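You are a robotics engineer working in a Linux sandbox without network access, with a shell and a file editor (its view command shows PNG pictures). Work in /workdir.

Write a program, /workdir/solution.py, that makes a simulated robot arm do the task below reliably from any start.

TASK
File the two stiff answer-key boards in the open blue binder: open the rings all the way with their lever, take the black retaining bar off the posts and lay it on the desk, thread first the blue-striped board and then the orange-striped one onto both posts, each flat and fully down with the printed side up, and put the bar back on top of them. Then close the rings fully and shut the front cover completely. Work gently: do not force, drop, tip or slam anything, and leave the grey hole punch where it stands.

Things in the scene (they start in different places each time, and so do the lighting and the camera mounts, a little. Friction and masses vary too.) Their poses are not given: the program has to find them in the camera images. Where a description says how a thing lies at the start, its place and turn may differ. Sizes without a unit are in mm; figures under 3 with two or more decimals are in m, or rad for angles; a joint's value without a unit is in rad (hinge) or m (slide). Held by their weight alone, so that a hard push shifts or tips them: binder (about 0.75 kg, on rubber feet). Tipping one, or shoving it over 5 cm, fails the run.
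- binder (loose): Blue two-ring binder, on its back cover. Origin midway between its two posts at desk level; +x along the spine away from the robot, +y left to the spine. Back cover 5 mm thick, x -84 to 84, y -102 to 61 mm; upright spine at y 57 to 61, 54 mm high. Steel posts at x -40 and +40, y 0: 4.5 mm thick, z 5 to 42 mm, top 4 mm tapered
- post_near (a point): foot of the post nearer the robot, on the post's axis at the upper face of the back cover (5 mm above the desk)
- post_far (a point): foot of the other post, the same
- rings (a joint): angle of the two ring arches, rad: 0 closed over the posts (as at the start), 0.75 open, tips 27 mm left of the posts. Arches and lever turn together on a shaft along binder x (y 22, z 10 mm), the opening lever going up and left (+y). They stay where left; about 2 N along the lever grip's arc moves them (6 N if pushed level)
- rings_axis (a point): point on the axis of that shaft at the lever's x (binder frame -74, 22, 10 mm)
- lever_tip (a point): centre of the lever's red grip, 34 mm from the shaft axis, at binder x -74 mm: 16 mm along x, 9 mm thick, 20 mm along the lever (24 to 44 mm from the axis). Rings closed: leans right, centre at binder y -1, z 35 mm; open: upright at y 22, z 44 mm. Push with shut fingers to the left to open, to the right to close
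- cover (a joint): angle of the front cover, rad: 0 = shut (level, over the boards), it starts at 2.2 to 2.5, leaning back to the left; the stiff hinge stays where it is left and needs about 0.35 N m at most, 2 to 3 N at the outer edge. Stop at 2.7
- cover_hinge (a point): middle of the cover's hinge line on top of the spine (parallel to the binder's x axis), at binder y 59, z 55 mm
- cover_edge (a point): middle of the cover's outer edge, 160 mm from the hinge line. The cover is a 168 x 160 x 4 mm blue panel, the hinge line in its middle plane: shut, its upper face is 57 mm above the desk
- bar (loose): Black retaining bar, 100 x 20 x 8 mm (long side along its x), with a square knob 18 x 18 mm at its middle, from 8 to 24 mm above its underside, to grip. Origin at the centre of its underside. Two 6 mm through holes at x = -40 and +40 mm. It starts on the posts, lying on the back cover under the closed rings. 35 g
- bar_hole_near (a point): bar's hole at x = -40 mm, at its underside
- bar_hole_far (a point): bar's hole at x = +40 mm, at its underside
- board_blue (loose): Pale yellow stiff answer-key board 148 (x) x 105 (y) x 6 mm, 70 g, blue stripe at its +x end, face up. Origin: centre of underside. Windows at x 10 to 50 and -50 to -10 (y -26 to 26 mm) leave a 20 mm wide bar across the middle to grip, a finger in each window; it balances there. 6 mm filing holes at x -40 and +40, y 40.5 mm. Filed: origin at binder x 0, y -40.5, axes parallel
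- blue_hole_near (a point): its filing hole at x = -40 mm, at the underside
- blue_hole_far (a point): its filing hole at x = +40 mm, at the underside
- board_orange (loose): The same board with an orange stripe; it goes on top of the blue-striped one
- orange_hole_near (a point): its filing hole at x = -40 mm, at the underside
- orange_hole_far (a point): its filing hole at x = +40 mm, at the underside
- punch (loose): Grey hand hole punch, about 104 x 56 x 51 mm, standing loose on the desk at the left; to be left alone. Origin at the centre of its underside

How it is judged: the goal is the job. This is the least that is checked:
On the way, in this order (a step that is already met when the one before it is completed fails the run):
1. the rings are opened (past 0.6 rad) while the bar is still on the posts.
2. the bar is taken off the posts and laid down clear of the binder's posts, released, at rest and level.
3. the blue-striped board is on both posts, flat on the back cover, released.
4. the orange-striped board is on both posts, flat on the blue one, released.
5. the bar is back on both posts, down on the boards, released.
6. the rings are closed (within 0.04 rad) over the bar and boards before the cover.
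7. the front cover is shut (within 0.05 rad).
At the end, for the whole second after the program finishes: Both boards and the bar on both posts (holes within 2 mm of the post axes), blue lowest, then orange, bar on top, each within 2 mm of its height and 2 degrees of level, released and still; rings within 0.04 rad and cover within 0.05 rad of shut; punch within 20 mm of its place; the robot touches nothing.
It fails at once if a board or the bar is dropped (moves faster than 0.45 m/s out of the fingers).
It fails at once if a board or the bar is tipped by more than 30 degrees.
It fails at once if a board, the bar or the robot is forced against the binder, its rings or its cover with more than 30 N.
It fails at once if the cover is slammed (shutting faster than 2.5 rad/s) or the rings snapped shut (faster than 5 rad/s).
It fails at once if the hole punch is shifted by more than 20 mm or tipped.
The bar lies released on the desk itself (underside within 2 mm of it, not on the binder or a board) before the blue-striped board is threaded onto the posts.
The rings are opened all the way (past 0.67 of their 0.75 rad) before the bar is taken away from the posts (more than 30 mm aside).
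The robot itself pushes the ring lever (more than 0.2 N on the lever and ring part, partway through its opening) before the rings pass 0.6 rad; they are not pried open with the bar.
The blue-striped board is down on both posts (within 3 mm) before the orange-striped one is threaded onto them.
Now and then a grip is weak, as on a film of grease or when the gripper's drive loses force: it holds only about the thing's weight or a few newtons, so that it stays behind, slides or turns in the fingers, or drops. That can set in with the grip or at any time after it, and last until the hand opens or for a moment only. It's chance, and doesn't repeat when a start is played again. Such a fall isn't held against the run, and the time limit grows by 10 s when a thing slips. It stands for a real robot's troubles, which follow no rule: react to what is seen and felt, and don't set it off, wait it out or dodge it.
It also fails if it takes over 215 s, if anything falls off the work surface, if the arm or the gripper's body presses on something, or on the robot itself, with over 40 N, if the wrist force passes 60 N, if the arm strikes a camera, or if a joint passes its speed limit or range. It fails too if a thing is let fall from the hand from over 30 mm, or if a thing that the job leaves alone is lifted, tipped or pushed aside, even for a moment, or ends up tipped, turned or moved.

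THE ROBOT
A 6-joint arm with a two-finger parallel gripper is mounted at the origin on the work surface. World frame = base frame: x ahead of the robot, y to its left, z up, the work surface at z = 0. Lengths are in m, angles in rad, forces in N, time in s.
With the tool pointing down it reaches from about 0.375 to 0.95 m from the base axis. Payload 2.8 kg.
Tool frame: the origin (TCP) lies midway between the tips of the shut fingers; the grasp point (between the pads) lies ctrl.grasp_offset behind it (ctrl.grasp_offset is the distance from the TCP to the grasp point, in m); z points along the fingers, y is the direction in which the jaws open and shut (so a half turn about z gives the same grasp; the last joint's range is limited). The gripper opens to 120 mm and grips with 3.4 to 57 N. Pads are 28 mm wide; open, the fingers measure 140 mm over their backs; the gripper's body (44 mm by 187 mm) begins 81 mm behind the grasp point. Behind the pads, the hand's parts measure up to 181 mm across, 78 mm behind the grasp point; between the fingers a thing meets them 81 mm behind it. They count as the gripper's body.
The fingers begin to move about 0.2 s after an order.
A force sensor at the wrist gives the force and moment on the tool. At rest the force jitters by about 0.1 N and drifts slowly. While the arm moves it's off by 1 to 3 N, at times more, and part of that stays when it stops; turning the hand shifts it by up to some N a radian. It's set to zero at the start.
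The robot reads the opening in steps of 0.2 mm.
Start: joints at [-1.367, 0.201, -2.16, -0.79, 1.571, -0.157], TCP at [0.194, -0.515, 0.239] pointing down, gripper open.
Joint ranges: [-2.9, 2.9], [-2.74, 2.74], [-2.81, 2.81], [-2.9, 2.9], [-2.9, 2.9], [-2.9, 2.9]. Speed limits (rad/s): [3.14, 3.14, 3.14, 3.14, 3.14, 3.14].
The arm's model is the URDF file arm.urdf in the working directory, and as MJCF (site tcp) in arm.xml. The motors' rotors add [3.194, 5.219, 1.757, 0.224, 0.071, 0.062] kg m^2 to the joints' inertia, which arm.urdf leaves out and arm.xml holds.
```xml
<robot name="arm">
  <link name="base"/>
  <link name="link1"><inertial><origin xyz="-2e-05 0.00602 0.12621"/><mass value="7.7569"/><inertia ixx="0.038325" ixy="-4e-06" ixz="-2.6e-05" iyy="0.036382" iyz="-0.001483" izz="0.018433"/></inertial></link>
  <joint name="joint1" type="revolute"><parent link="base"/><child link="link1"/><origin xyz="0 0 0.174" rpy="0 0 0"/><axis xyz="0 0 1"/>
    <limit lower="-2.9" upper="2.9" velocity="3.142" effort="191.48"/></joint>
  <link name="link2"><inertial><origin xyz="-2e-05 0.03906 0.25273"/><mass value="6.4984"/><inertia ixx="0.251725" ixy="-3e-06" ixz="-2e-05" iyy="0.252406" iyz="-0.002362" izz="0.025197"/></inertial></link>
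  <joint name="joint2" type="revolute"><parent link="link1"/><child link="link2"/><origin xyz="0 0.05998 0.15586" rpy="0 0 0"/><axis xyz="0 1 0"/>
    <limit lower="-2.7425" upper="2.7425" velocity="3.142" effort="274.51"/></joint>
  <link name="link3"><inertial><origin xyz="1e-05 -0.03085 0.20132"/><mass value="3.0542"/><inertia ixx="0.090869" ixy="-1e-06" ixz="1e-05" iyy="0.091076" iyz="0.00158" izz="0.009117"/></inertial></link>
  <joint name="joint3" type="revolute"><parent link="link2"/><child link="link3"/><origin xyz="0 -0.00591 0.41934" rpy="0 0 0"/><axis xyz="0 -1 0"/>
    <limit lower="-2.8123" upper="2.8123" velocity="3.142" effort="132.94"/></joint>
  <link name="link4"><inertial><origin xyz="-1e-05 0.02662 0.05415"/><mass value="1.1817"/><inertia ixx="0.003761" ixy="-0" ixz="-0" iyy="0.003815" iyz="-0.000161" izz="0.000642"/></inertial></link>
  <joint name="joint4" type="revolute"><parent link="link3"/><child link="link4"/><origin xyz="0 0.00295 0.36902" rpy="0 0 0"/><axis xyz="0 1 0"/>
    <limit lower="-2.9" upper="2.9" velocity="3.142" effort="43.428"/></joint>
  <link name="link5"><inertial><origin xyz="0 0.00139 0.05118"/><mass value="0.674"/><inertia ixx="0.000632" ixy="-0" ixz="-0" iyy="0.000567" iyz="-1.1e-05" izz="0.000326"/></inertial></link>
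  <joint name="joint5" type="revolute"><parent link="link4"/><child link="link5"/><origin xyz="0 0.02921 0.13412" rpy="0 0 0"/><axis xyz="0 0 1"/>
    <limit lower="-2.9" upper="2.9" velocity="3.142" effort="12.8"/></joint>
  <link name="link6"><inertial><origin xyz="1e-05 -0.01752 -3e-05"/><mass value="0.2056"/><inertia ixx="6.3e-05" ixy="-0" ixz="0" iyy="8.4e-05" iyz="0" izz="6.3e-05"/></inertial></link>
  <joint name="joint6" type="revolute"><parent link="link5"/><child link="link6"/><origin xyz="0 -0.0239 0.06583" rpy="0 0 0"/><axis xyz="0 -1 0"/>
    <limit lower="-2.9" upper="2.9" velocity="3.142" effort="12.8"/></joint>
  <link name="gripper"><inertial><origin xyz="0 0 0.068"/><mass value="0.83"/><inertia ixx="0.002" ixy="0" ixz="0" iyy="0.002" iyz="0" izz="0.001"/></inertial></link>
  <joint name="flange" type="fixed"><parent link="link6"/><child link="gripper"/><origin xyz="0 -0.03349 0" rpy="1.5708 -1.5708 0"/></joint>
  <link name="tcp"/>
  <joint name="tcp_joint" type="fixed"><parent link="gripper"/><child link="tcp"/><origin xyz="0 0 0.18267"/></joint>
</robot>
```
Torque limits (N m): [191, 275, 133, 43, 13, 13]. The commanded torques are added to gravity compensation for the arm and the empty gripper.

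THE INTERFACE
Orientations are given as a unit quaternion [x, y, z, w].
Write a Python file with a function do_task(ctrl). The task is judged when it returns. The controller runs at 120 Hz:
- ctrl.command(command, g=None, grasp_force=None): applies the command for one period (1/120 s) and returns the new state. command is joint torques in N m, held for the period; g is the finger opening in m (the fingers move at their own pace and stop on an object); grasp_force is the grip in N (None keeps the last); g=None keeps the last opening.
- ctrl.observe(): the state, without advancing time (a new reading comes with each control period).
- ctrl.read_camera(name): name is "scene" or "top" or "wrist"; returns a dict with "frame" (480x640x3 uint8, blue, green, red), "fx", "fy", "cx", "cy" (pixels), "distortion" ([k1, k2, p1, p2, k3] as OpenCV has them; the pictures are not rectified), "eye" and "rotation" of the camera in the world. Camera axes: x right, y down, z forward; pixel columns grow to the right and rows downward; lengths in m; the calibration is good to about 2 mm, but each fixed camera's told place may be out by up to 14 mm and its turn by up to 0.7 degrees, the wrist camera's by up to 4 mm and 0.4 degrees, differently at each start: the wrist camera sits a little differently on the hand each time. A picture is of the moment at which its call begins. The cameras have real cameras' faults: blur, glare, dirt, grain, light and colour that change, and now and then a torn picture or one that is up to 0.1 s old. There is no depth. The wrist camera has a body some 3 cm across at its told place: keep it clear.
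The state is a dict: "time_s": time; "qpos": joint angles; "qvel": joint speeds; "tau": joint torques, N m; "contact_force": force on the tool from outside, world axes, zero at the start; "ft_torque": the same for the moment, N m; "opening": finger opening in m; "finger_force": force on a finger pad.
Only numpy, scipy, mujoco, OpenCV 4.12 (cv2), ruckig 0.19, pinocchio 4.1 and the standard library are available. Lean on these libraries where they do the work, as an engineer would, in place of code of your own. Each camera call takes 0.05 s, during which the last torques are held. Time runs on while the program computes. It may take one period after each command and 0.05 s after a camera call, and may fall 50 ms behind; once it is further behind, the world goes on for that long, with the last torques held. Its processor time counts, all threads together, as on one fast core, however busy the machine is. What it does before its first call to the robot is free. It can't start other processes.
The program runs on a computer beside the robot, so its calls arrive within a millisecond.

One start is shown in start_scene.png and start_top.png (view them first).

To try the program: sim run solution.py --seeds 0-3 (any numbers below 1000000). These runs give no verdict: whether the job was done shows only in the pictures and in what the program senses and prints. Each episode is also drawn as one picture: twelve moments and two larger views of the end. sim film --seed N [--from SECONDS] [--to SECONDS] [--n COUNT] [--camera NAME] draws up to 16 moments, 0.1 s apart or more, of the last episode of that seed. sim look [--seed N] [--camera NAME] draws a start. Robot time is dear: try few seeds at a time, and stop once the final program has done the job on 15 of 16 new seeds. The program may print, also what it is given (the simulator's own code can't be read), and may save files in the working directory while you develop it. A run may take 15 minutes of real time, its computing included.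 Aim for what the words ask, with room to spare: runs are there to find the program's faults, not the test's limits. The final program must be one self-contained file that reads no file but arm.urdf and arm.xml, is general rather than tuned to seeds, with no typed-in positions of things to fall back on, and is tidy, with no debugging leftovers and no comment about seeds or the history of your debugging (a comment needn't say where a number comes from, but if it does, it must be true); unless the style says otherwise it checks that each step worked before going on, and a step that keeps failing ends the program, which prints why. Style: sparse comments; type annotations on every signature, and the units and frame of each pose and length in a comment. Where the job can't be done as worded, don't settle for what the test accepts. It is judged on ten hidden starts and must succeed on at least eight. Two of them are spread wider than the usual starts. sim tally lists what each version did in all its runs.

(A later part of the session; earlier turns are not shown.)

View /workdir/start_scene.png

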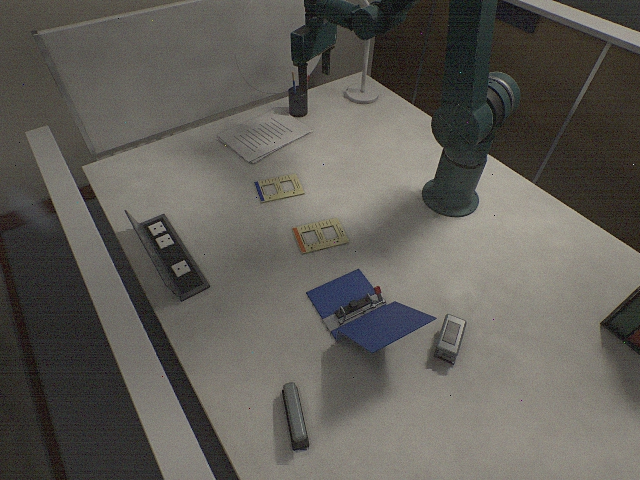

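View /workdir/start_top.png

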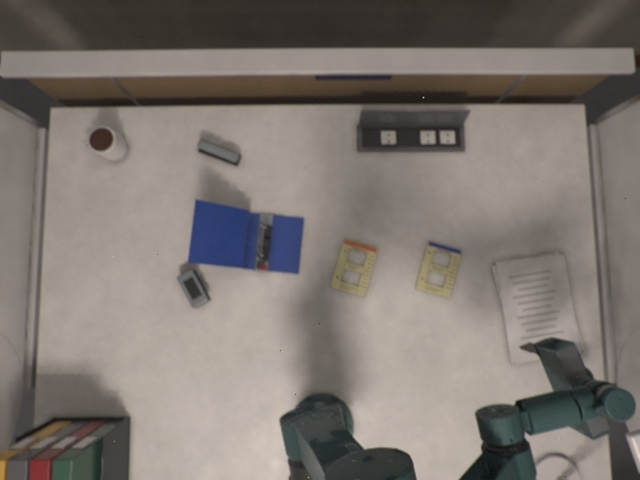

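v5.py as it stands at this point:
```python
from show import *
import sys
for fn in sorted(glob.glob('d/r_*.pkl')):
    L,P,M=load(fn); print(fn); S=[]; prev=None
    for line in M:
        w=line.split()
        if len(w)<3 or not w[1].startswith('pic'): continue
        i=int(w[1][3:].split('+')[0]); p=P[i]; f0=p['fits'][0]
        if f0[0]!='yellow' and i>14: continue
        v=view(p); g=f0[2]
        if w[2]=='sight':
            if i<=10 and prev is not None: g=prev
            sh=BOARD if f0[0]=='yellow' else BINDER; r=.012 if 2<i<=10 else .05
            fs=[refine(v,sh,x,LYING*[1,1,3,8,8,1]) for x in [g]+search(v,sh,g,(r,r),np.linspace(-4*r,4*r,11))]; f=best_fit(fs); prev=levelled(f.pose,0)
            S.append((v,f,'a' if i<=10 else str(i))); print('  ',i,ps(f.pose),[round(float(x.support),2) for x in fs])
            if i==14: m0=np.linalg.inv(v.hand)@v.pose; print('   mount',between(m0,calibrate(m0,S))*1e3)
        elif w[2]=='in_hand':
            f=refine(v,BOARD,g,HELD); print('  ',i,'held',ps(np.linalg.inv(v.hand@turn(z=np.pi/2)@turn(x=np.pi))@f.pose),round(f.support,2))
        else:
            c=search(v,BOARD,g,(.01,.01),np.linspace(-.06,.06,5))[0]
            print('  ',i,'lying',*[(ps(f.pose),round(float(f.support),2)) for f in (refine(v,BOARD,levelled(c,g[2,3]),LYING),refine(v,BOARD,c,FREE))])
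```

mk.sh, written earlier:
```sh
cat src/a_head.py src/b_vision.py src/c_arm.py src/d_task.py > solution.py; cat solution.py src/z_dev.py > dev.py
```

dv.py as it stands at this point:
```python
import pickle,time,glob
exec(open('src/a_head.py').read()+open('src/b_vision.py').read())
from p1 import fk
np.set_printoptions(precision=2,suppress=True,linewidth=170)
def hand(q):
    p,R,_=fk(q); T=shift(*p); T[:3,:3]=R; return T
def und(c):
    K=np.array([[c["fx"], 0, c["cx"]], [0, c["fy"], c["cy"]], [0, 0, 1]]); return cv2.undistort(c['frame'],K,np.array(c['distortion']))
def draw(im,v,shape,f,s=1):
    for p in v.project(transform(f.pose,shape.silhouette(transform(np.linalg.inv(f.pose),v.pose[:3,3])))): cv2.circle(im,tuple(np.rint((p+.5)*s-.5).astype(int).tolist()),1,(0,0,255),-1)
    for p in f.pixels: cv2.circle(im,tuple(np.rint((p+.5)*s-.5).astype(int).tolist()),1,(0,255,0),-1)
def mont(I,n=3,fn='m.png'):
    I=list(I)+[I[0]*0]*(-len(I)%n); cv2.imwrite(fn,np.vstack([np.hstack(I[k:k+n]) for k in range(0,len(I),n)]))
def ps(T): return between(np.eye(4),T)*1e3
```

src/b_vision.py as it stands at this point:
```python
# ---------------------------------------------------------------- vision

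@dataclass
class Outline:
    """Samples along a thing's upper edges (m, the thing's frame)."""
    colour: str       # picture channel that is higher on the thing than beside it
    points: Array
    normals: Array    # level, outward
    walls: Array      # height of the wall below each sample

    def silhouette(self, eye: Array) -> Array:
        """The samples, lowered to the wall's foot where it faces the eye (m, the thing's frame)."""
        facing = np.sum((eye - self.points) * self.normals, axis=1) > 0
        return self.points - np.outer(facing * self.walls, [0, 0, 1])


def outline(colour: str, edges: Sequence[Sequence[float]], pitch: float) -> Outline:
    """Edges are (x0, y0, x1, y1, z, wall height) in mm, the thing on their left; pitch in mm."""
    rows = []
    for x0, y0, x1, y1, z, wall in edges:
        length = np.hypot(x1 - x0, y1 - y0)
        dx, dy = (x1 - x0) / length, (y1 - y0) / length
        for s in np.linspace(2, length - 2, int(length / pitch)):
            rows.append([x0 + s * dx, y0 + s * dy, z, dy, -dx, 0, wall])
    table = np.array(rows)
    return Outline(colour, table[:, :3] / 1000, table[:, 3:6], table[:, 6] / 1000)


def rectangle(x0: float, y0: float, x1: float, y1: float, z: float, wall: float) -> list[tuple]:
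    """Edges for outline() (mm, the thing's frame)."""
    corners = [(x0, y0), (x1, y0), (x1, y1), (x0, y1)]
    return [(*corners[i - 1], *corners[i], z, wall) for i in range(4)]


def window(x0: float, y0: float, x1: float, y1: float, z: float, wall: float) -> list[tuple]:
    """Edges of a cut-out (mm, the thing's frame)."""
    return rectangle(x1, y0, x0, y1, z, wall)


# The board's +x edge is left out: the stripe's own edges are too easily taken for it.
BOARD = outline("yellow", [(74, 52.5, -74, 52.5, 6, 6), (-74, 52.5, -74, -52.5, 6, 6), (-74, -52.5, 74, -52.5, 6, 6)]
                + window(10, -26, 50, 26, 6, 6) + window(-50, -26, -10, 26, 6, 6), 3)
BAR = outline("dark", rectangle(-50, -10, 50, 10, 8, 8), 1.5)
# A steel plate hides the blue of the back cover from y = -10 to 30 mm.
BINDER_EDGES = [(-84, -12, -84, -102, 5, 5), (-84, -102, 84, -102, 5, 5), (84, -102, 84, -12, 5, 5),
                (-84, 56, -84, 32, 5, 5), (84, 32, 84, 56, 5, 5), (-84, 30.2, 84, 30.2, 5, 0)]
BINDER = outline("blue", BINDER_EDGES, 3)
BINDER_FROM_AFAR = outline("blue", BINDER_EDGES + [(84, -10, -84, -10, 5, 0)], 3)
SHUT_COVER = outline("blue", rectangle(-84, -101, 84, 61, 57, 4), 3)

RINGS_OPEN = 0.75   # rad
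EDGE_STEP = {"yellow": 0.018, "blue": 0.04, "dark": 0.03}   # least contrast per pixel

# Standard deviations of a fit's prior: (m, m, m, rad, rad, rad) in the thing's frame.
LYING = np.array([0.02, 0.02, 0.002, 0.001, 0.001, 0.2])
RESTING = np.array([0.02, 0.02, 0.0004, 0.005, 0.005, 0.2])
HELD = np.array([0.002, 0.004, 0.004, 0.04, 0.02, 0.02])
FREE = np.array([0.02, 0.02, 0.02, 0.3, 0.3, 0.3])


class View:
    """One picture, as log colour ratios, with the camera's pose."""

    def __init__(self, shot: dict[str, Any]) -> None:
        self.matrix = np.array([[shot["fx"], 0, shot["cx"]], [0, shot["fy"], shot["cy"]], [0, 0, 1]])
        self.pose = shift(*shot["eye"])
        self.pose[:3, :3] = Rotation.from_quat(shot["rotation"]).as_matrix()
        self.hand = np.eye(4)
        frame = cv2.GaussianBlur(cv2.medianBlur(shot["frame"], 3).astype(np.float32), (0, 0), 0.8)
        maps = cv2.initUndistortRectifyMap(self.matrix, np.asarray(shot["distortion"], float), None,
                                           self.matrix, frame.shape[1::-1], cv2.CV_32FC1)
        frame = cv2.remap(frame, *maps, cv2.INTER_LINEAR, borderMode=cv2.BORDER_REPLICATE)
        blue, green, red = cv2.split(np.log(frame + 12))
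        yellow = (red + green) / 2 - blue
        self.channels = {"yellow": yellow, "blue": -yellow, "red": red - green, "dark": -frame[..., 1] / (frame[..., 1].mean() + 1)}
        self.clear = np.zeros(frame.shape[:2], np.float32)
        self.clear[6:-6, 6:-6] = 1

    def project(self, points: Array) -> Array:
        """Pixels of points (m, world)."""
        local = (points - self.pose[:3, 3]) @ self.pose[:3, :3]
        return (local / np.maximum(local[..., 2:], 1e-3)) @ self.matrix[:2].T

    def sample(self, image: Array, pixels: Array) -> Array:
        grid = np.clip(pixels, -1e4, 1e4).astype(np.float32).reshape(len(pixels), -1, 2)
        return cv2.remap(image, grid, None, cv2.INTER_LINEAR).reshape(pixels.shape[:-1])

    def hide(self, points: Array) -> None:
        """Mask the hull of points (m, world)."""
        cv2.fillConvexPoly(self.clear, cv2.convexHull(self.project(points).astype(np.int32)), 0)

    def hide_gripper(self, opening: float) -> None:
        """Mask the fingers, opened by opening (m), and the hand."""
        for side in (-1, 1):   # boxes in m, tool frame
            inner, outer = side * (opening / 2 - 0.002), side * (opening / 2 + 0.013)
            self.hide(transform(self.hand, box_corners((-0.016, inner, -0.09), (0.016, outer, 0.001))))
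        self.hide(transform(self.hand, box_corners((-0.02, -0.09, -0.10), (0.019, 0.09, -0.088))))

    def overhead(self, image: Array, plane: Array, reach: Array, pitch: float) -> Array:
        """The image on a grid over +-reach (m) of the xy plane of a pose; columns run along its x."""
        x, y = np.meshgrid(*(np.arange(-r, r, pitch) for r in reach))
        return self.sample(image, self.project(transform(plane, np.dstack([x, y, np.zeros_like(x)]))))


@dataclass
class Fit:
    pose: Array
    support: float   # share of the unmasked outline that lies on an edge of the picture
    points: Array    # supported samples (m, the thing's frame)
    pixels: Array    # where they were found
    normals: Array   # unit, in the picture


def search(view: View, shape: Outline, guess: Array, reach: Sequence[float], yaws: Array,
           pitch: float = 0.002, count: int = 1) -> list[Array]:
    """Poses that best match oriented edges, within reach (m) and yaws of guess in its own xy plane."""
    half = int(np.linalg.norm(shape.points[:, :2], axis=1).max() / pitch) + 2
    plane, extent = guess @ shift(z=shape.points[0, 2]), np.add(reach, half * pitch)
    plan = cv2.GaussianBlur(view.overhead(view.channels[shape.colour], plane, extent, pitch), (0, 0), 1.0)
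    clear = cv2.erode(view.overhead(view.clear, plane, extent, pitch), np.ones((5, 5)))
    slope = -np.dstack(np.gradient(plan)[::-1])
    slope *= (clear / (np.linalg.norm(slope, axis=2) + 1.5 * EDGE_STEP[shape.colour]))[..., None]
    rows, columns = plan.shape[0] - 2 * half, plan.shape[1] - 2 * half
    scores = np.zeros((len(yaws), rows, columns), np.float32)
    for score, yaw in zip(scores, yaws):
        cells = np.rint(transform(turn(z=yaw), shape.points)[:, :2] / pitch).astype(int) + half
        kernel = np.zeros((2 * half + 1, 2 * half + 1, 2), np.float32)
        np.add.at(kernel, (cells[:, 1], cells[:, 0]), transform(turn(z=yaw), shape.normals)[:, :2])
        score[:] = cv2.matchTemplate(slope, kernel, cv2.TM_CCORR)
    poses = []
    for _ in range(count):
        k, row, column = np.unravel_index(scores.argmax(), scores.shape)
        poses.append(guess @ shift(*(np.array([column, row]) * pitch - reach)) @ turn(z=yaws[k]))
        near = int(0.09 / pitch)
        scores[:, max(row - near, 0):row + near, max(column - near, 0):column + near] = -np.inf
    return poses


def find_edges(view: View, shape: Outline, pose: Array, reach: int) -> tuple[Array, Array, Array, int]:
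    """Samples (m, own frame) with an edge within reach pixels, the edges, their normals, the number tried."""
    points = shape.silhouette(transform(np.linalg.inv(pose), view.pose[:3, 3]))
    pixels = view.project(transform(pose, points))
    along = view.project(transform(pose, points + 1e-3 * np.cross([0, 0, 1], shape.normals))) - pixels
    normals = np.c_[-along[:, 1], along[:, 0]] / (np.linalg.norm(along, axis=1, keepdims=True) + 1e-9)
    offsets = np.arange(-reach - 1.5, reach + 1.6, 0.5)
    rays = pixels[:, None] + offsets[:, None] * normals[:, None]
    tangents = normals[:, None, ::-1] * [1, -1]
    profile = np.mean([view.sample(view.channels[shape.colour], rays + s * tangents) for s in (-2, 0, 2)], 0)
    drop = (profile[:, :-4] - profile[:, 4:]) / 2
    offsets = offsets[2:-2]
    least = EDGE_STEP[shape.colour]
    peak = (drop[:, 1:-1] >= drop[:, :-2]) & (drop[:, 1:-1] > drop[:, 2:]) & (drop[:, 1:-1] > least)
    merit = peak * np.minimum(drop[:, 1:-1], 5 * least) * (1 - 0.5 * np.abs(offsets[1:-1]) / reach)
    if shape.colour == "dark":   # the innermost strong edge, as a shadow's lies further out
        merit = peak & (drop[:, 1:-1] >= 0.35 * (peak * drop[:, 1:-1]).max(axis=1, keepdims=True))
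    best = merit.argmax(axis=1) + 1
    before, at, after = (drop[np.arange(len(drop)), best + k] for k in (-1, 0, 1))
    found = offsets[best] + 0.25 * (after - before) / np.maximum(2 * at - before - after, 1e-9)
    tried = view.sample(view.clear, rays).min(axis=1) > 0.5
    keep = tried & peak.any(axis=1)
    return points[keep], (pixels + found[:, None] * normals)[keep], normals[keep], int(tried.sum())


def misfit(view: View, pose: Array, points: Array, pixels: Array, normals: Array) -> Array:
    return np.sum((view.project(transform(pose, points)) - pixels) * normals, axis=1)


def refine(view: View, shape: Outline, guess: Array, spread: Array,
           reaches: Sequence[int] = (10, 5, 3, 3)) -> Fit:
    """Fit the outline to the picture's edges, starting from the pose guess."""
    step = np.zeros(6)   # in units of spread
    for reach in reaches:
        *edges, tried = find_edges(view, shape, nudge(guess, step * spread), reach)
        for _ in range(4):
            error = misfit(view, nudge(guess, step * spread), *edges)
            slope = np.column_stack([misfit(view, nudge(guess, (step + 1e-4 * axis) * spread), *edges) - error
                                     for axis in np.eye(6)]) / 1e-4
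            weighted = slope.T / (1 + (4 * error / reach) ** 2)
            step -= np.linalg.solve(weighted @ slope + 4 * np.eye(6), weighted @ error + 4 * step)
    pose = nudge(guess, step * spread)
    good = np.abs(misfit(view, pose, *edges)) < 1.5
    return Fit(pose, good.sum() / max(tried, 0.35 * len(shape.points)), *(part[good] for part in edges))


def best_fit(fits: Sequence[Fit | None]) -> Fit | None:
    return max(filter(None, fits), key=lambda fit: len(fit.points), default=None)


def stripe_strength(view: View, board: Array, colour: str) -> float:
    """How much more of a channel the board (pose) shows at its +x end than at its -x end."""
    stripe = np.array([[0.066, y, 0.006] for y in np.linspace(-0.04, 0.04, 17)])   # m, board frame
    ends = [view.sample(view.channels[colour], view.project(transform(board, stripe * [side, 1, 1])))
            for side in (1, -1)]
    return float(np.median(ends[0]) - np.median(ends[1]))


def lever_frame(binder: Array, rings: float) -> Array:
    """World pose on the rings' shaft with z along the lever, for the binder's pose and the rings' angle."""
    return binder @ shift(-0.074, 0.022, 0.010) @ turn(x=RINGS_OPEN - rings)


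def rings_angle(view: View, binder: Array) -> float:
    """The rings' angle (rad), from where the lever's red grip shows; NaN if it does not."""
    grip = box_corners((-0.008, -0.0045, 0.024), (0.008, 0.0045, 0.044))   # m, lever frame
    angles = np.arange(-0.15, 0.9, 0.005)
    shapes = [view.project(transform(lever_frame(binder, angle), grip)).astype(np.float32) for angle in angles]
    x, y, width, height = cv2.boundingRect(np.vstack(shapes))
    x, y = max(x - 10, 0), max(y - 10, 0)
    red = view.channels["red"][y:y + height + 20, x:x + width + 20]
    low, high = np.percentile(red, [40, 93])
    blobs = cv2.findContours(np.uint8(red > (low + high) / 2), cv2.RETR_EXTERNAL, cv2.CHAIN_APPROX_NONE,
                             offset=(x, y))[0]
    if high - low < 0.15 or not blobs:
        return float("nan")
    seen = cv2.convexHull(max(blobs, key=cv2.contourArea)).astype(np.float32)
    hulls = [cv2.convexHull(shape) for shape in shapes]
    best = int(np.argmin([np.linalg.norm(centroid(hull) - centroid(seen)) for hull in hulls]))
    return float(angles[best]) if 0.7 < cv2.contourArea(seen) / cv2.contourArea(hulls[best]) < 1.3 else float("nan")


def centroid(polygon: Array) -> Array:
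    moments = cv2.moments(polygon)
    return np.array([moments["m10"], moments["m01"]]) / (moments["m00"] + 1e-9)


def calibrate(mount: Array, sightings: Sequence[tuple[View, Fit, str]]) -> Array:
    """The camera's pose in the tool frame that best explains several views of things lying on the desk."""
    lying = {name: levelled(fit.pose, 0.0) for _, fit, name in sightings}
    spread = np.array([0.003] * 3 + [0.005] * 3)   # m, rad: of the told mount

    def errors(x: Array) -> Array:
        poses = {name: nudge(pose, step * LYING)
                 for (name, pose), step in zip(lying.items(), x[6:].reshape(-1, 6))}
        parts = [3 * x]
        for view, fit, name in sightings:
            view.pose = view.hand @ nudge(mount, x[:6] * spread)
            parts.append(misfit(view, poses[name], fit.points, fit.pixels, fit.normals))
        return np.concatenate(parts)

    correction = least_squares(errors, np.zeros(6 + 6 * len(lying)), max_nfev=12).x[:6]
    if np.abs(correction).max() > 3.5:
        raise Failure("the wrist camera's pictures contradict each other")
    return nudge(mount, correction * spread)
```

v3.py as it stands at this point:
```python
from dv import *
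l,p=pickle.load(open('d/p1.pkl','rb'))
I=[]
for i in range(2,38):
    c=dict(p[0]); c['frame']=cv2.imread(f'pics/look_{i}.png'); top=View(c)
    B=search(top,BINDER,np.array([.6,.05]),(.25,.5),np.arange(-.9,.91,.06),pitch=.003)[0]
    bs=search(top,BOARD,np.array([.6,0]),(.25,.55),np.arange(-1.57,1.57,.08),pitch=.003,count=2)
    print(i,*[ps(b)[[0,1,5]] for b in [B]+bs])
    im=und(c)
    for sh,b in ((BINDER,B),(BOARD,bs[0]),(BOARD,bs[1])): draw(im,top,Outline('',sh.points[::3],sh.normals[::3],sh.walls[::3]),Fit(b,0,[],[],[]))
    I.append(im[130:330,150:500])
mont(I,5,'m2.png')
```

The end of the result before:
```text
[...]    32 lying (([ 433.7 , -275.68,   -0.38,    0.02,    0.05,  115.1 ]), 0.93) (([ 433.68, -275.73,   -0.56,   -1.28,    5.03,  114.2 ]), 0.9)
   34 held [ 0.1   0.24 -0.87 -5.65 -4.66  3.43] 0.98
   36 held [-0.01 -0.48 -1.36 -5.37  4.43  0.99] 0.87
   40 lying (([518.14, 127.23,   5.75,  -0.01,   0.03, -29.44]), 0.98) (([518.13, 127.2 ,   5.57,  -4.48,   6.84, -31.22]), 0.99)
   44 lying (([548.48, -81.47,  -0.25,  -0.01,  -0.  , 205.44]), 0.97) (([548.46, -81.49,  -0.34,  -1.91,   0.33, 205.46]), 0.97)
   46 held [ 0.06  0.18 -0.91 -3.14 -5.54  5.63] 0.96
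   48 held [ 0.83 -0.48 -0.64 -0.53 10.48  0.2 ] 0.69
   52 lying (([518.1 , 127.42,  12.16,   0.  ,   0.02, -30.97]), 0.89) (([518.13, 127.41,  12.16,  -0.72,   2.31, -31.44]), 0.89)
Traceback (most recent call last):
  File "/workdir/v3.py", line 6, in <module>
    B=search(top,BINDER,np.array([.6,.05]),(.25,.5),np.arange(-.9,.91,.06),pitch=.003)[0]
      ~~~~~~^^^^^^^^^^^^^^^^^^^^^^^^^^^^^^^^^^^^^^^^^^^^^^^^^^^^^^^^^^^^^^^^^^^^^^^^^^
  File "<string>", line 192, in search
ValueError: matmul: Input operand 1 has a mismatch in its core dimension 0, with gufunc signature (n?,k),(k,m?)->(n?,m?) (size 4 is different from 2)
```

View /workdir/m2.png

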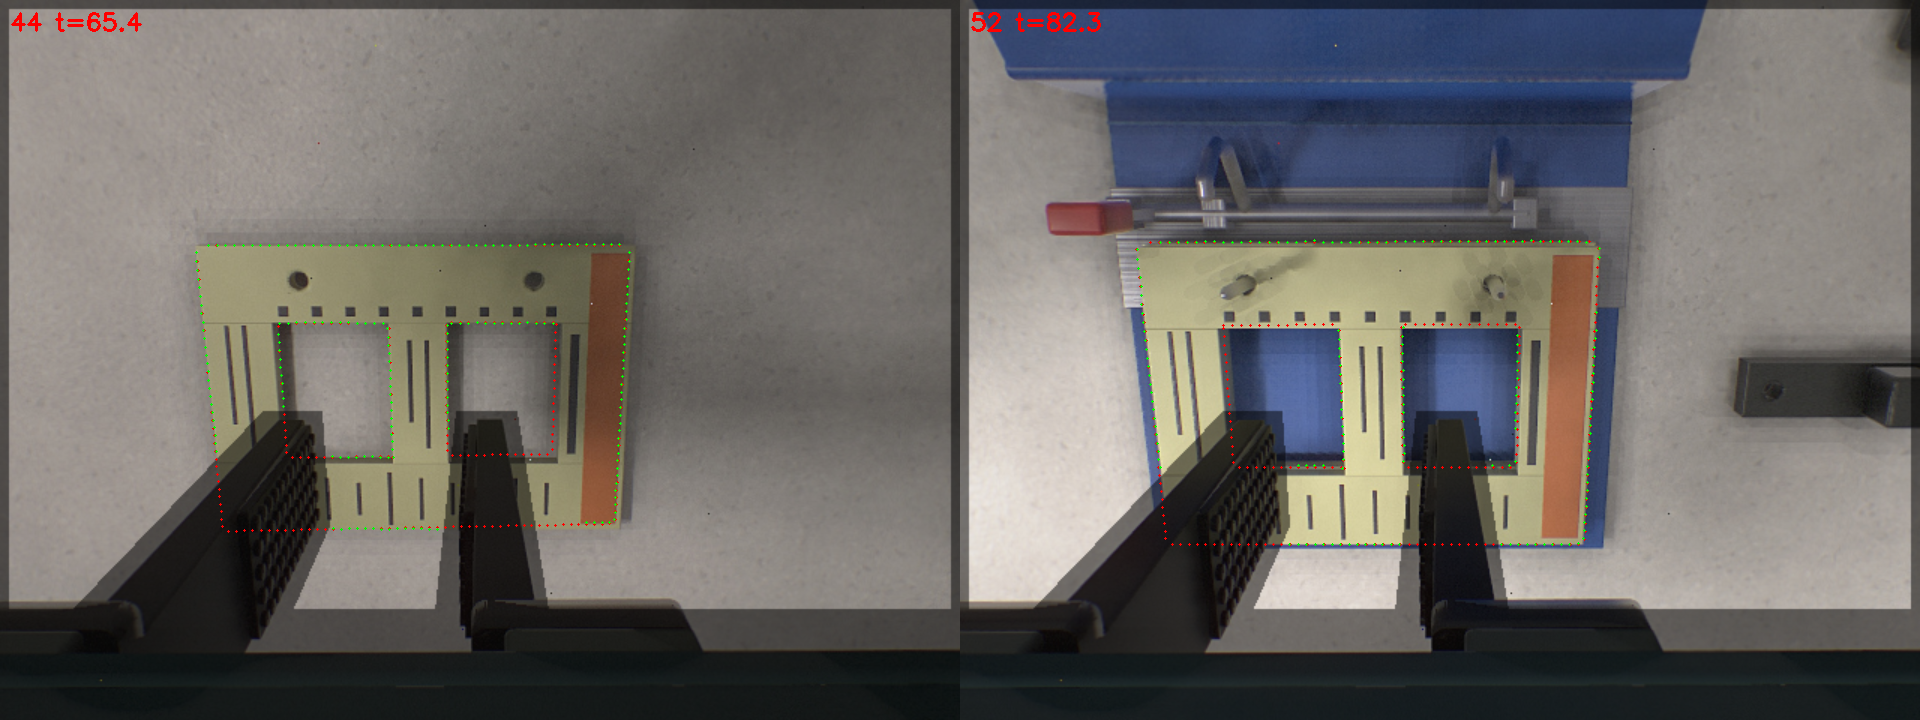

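```bash
cd /workdir; python3 - <<'E'
def rep(s,a,b):
    assert a in s,a
    return s.replace(a,b)
def cut(s,a,b,n):
    i=s.index(a); j=s.index(b,i); return s[:i]+n+s[j:]
s=open('src/b_vision.py').read()
s=cut(s,"# The board's +x edge","BAR = ",'''BOARD_EDGES = (rectangle(-74, -52.5, 74, 52.5, 6, 6)
               + window(10, -26, 50, 26, 6, 6) + window(-50, -26, -10, 26, 6, 6))
BOARD = outline("yellow", BOARD_EDGES, 3)
# Until the fit is close, the stripe's own edges are too easily taken for the board's +x edge.
BOARD.rough = outline("yellow", [edge for edge in BOARD_EDGES if not edge[0] == edge[2] == 74], 3)
''')
s=rep(s,'''below each sample
''','''below each sample
    rough: "Outline | None" = None   # to use in its place while the pose is uncertain
''')
s=rep(s,'    half = int(np.linalg','    shape = shape.rough or shape\n    half = int(np.linalg')
s=rep(s,'*edges, tried = find_edges(view, shape, nudge','used = shape.rough if shape.rough and reach > 3 else shape\n        *edges, tried = find_edges(view, used, nudge')
s=rep(s,'(10, 5, 3, 3)','(10, 5, 4, 3, 3)')
open('src/b_vision.py','w').write(s)
E
sed -i 's/search(top,BINDER,np.array(\[.6,.05\]),(.25,.5)/search(top,BINDER_FROM_AFAR,shift(.6),(.25,.55)/; s/np.array(\[.6,0\])/shift(.6)/; s/^    im=und(c)/    im=und(c); fp=B@free_place(top,B,bs); draw(im,top,BAR,Fit(fp,0,[],[],[]))/; s/130:330,150:500/110:330,150:500/' v3.py
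sh mk.sh; python3 v3.py > top2.txt; python3 v5.py | sed 's/array//g' | grep -E "held|lying|mount|pkl"
```

View /workdir/m2.png

```text
d/r_3944_51.pkl
   mount [ 0.75  1.56 -2.27  2.65  1.01  0.91]
   32 lying (([ 636.02, -109.37,   -0.53,    0.09,    0.04,  -68.69]), 0.99) (([ 636.07, -109.37,   -0.43,    7.84,    2.3 ,  -69.48]), 1.0)
   34 held [ 0.21 -0.37 -2.17  6.99 10.38 -2.54] 0.96
   36 held [-0.   -0.35 -2.06  5.74  2.15 -0.56] 0.99
   40 lying (([582.62, 150.9 ,   5.75,   0.07,   0.01, -95.39]), 1.0) (([582.61, 150.92,   5.89,   7.97,  -2.36, -95.29]), 1.0)
   44 lying (([ 458.53, -289.97,   -0.76,    0.06,   -0.01,  -29.13]), 1.0) (([ 458.51, -289.96,   -0.7 ,    9.1 ,   -4.92,  -28.95]), 1.0)
   46 held [ 0.02  1.02 -1.81 -0.88 -3.46  2.44] 0.94
   48 held [ 0.25  0.09 -2.21 -2.45  6.84  3.13] 0.68
   52 lying (([582.84, 151.32,  11.92,  -0.09,  -0.1 , -97.75]), 0.75) (([582.73, 151.32,  12.14, -18.04,  -8.43, -96.34]), 0.78)
d/r_4058_286.pkl
   mount [ 0.09  2.93 -0.32  0.19 -1.16 -1.07]
   32 lying (([ 434.37, -261.1 ,   -0.19,    0.11,    0.02, -347.93]), 1.0) (([ 434.43, -261.02,   -0.03,   11.34,   -1.87, -348.7 ]), 1.0)
   34 held [-0.03  0.07 -1.3   2.52 -3.67 -0.  ] 0.98
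   36 held [-0.13  0.07 -1.52  4.37 -6.32 -0.21] 0.98
   40 lying (([544.98, 163.61,   5.92,   0.13,   0.03, -53.67]), 0.98) (([544.97, 163.64,   6.16,  11.97,  -3.57, -53.75]), 0.97)
   44 lying (([ 512.31, -109.39,   -0.82,    0.03,    0.  ,  190.25]), 1.0) (([ 512.3 , -109.38,   -0.81,    2.56,   -0.77,  190.22]), 1.0)
   46 held [-0.16  0.13 -1.73 -0.25 -6.47 -0.54] 0.96
   48 held [ 0.02 -0.44 -1.93 -5.35 -1.5   1.57] 0.8
   52 lying (([545.18, 163.83,  11.97,   0.01,  -0.05, -53.48]), 0.83) (([545.11, 163.85,  12.12,   4.62,  -6.85, -52.23]), 0.83)
d/r_4223_162.pkl
   mount [ 0.4   0.05  1.95  2.62  2.43 -0.18]
   32 lying (([  488.88,  -327.08,     0.27,    -0.04,    -0.06, -3029.27]), 0.47) (([  491.07,  -326.86,     0.81,  -157.62,    -9.48, -3016.19]), 0.53)
d/r_4295_46.pkl
   mount [-0.56 -0.67  2.56  2.71  1.86  0.72]
   32 lying (([ 433.83, -275.61,   -0.03,    0.06,    0.03,  115.2 ]), 0.96) (([ 433.84, -275.61,    0.03,    8.6 ,    0.19,  114.98]), 0.97)
   34 held [-0.1   0.16 -1.3  -4.74 -3.18  2.26] 0.98
   36 held [-0.02 -0.48 -1.38 -3.99  4.43  0.64] 0.88
   40 lying (([518.25, 127.29,   5.99,   0.03,   0.01, -29.15]), 0.99) (([518.24, 127.3 ,   6.08,   2.82,   0.1 , -28.97]), 0.97)
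   44 lying (([548.59, -81.4 ,   0.05,   0.04,  -0.02, 205.43]), 1.0) (([548.56, -81.38,   0.15,   5.19,  -3.27, 205.75]), 1.0)
   46 held [-0.02  0.14 -1.17 -0.45 -3.42  3.87] 0.96
   48 held [ 0.04 -0.59 -1.33 -2.18  1.21  1.06] 0.75
   52 lying (([518.19, 127.47,  12.36,   0.03,   0.01, -30.99]), 0.9) (([518.19, 127.49,  12.43,   2.67,   0.09, -31.  ]), 0.89)
Traceback (most recent call last):
  File "/workdir/v3.py", line 9, in <module>
    im=und(c); fp=B@free_place(top,B,bs); draw(im,top,BAR,Fit(fp,0,[],[],[]))
                    ^^^^^^^^^^
NameError: name 'free_place' is not defined
```

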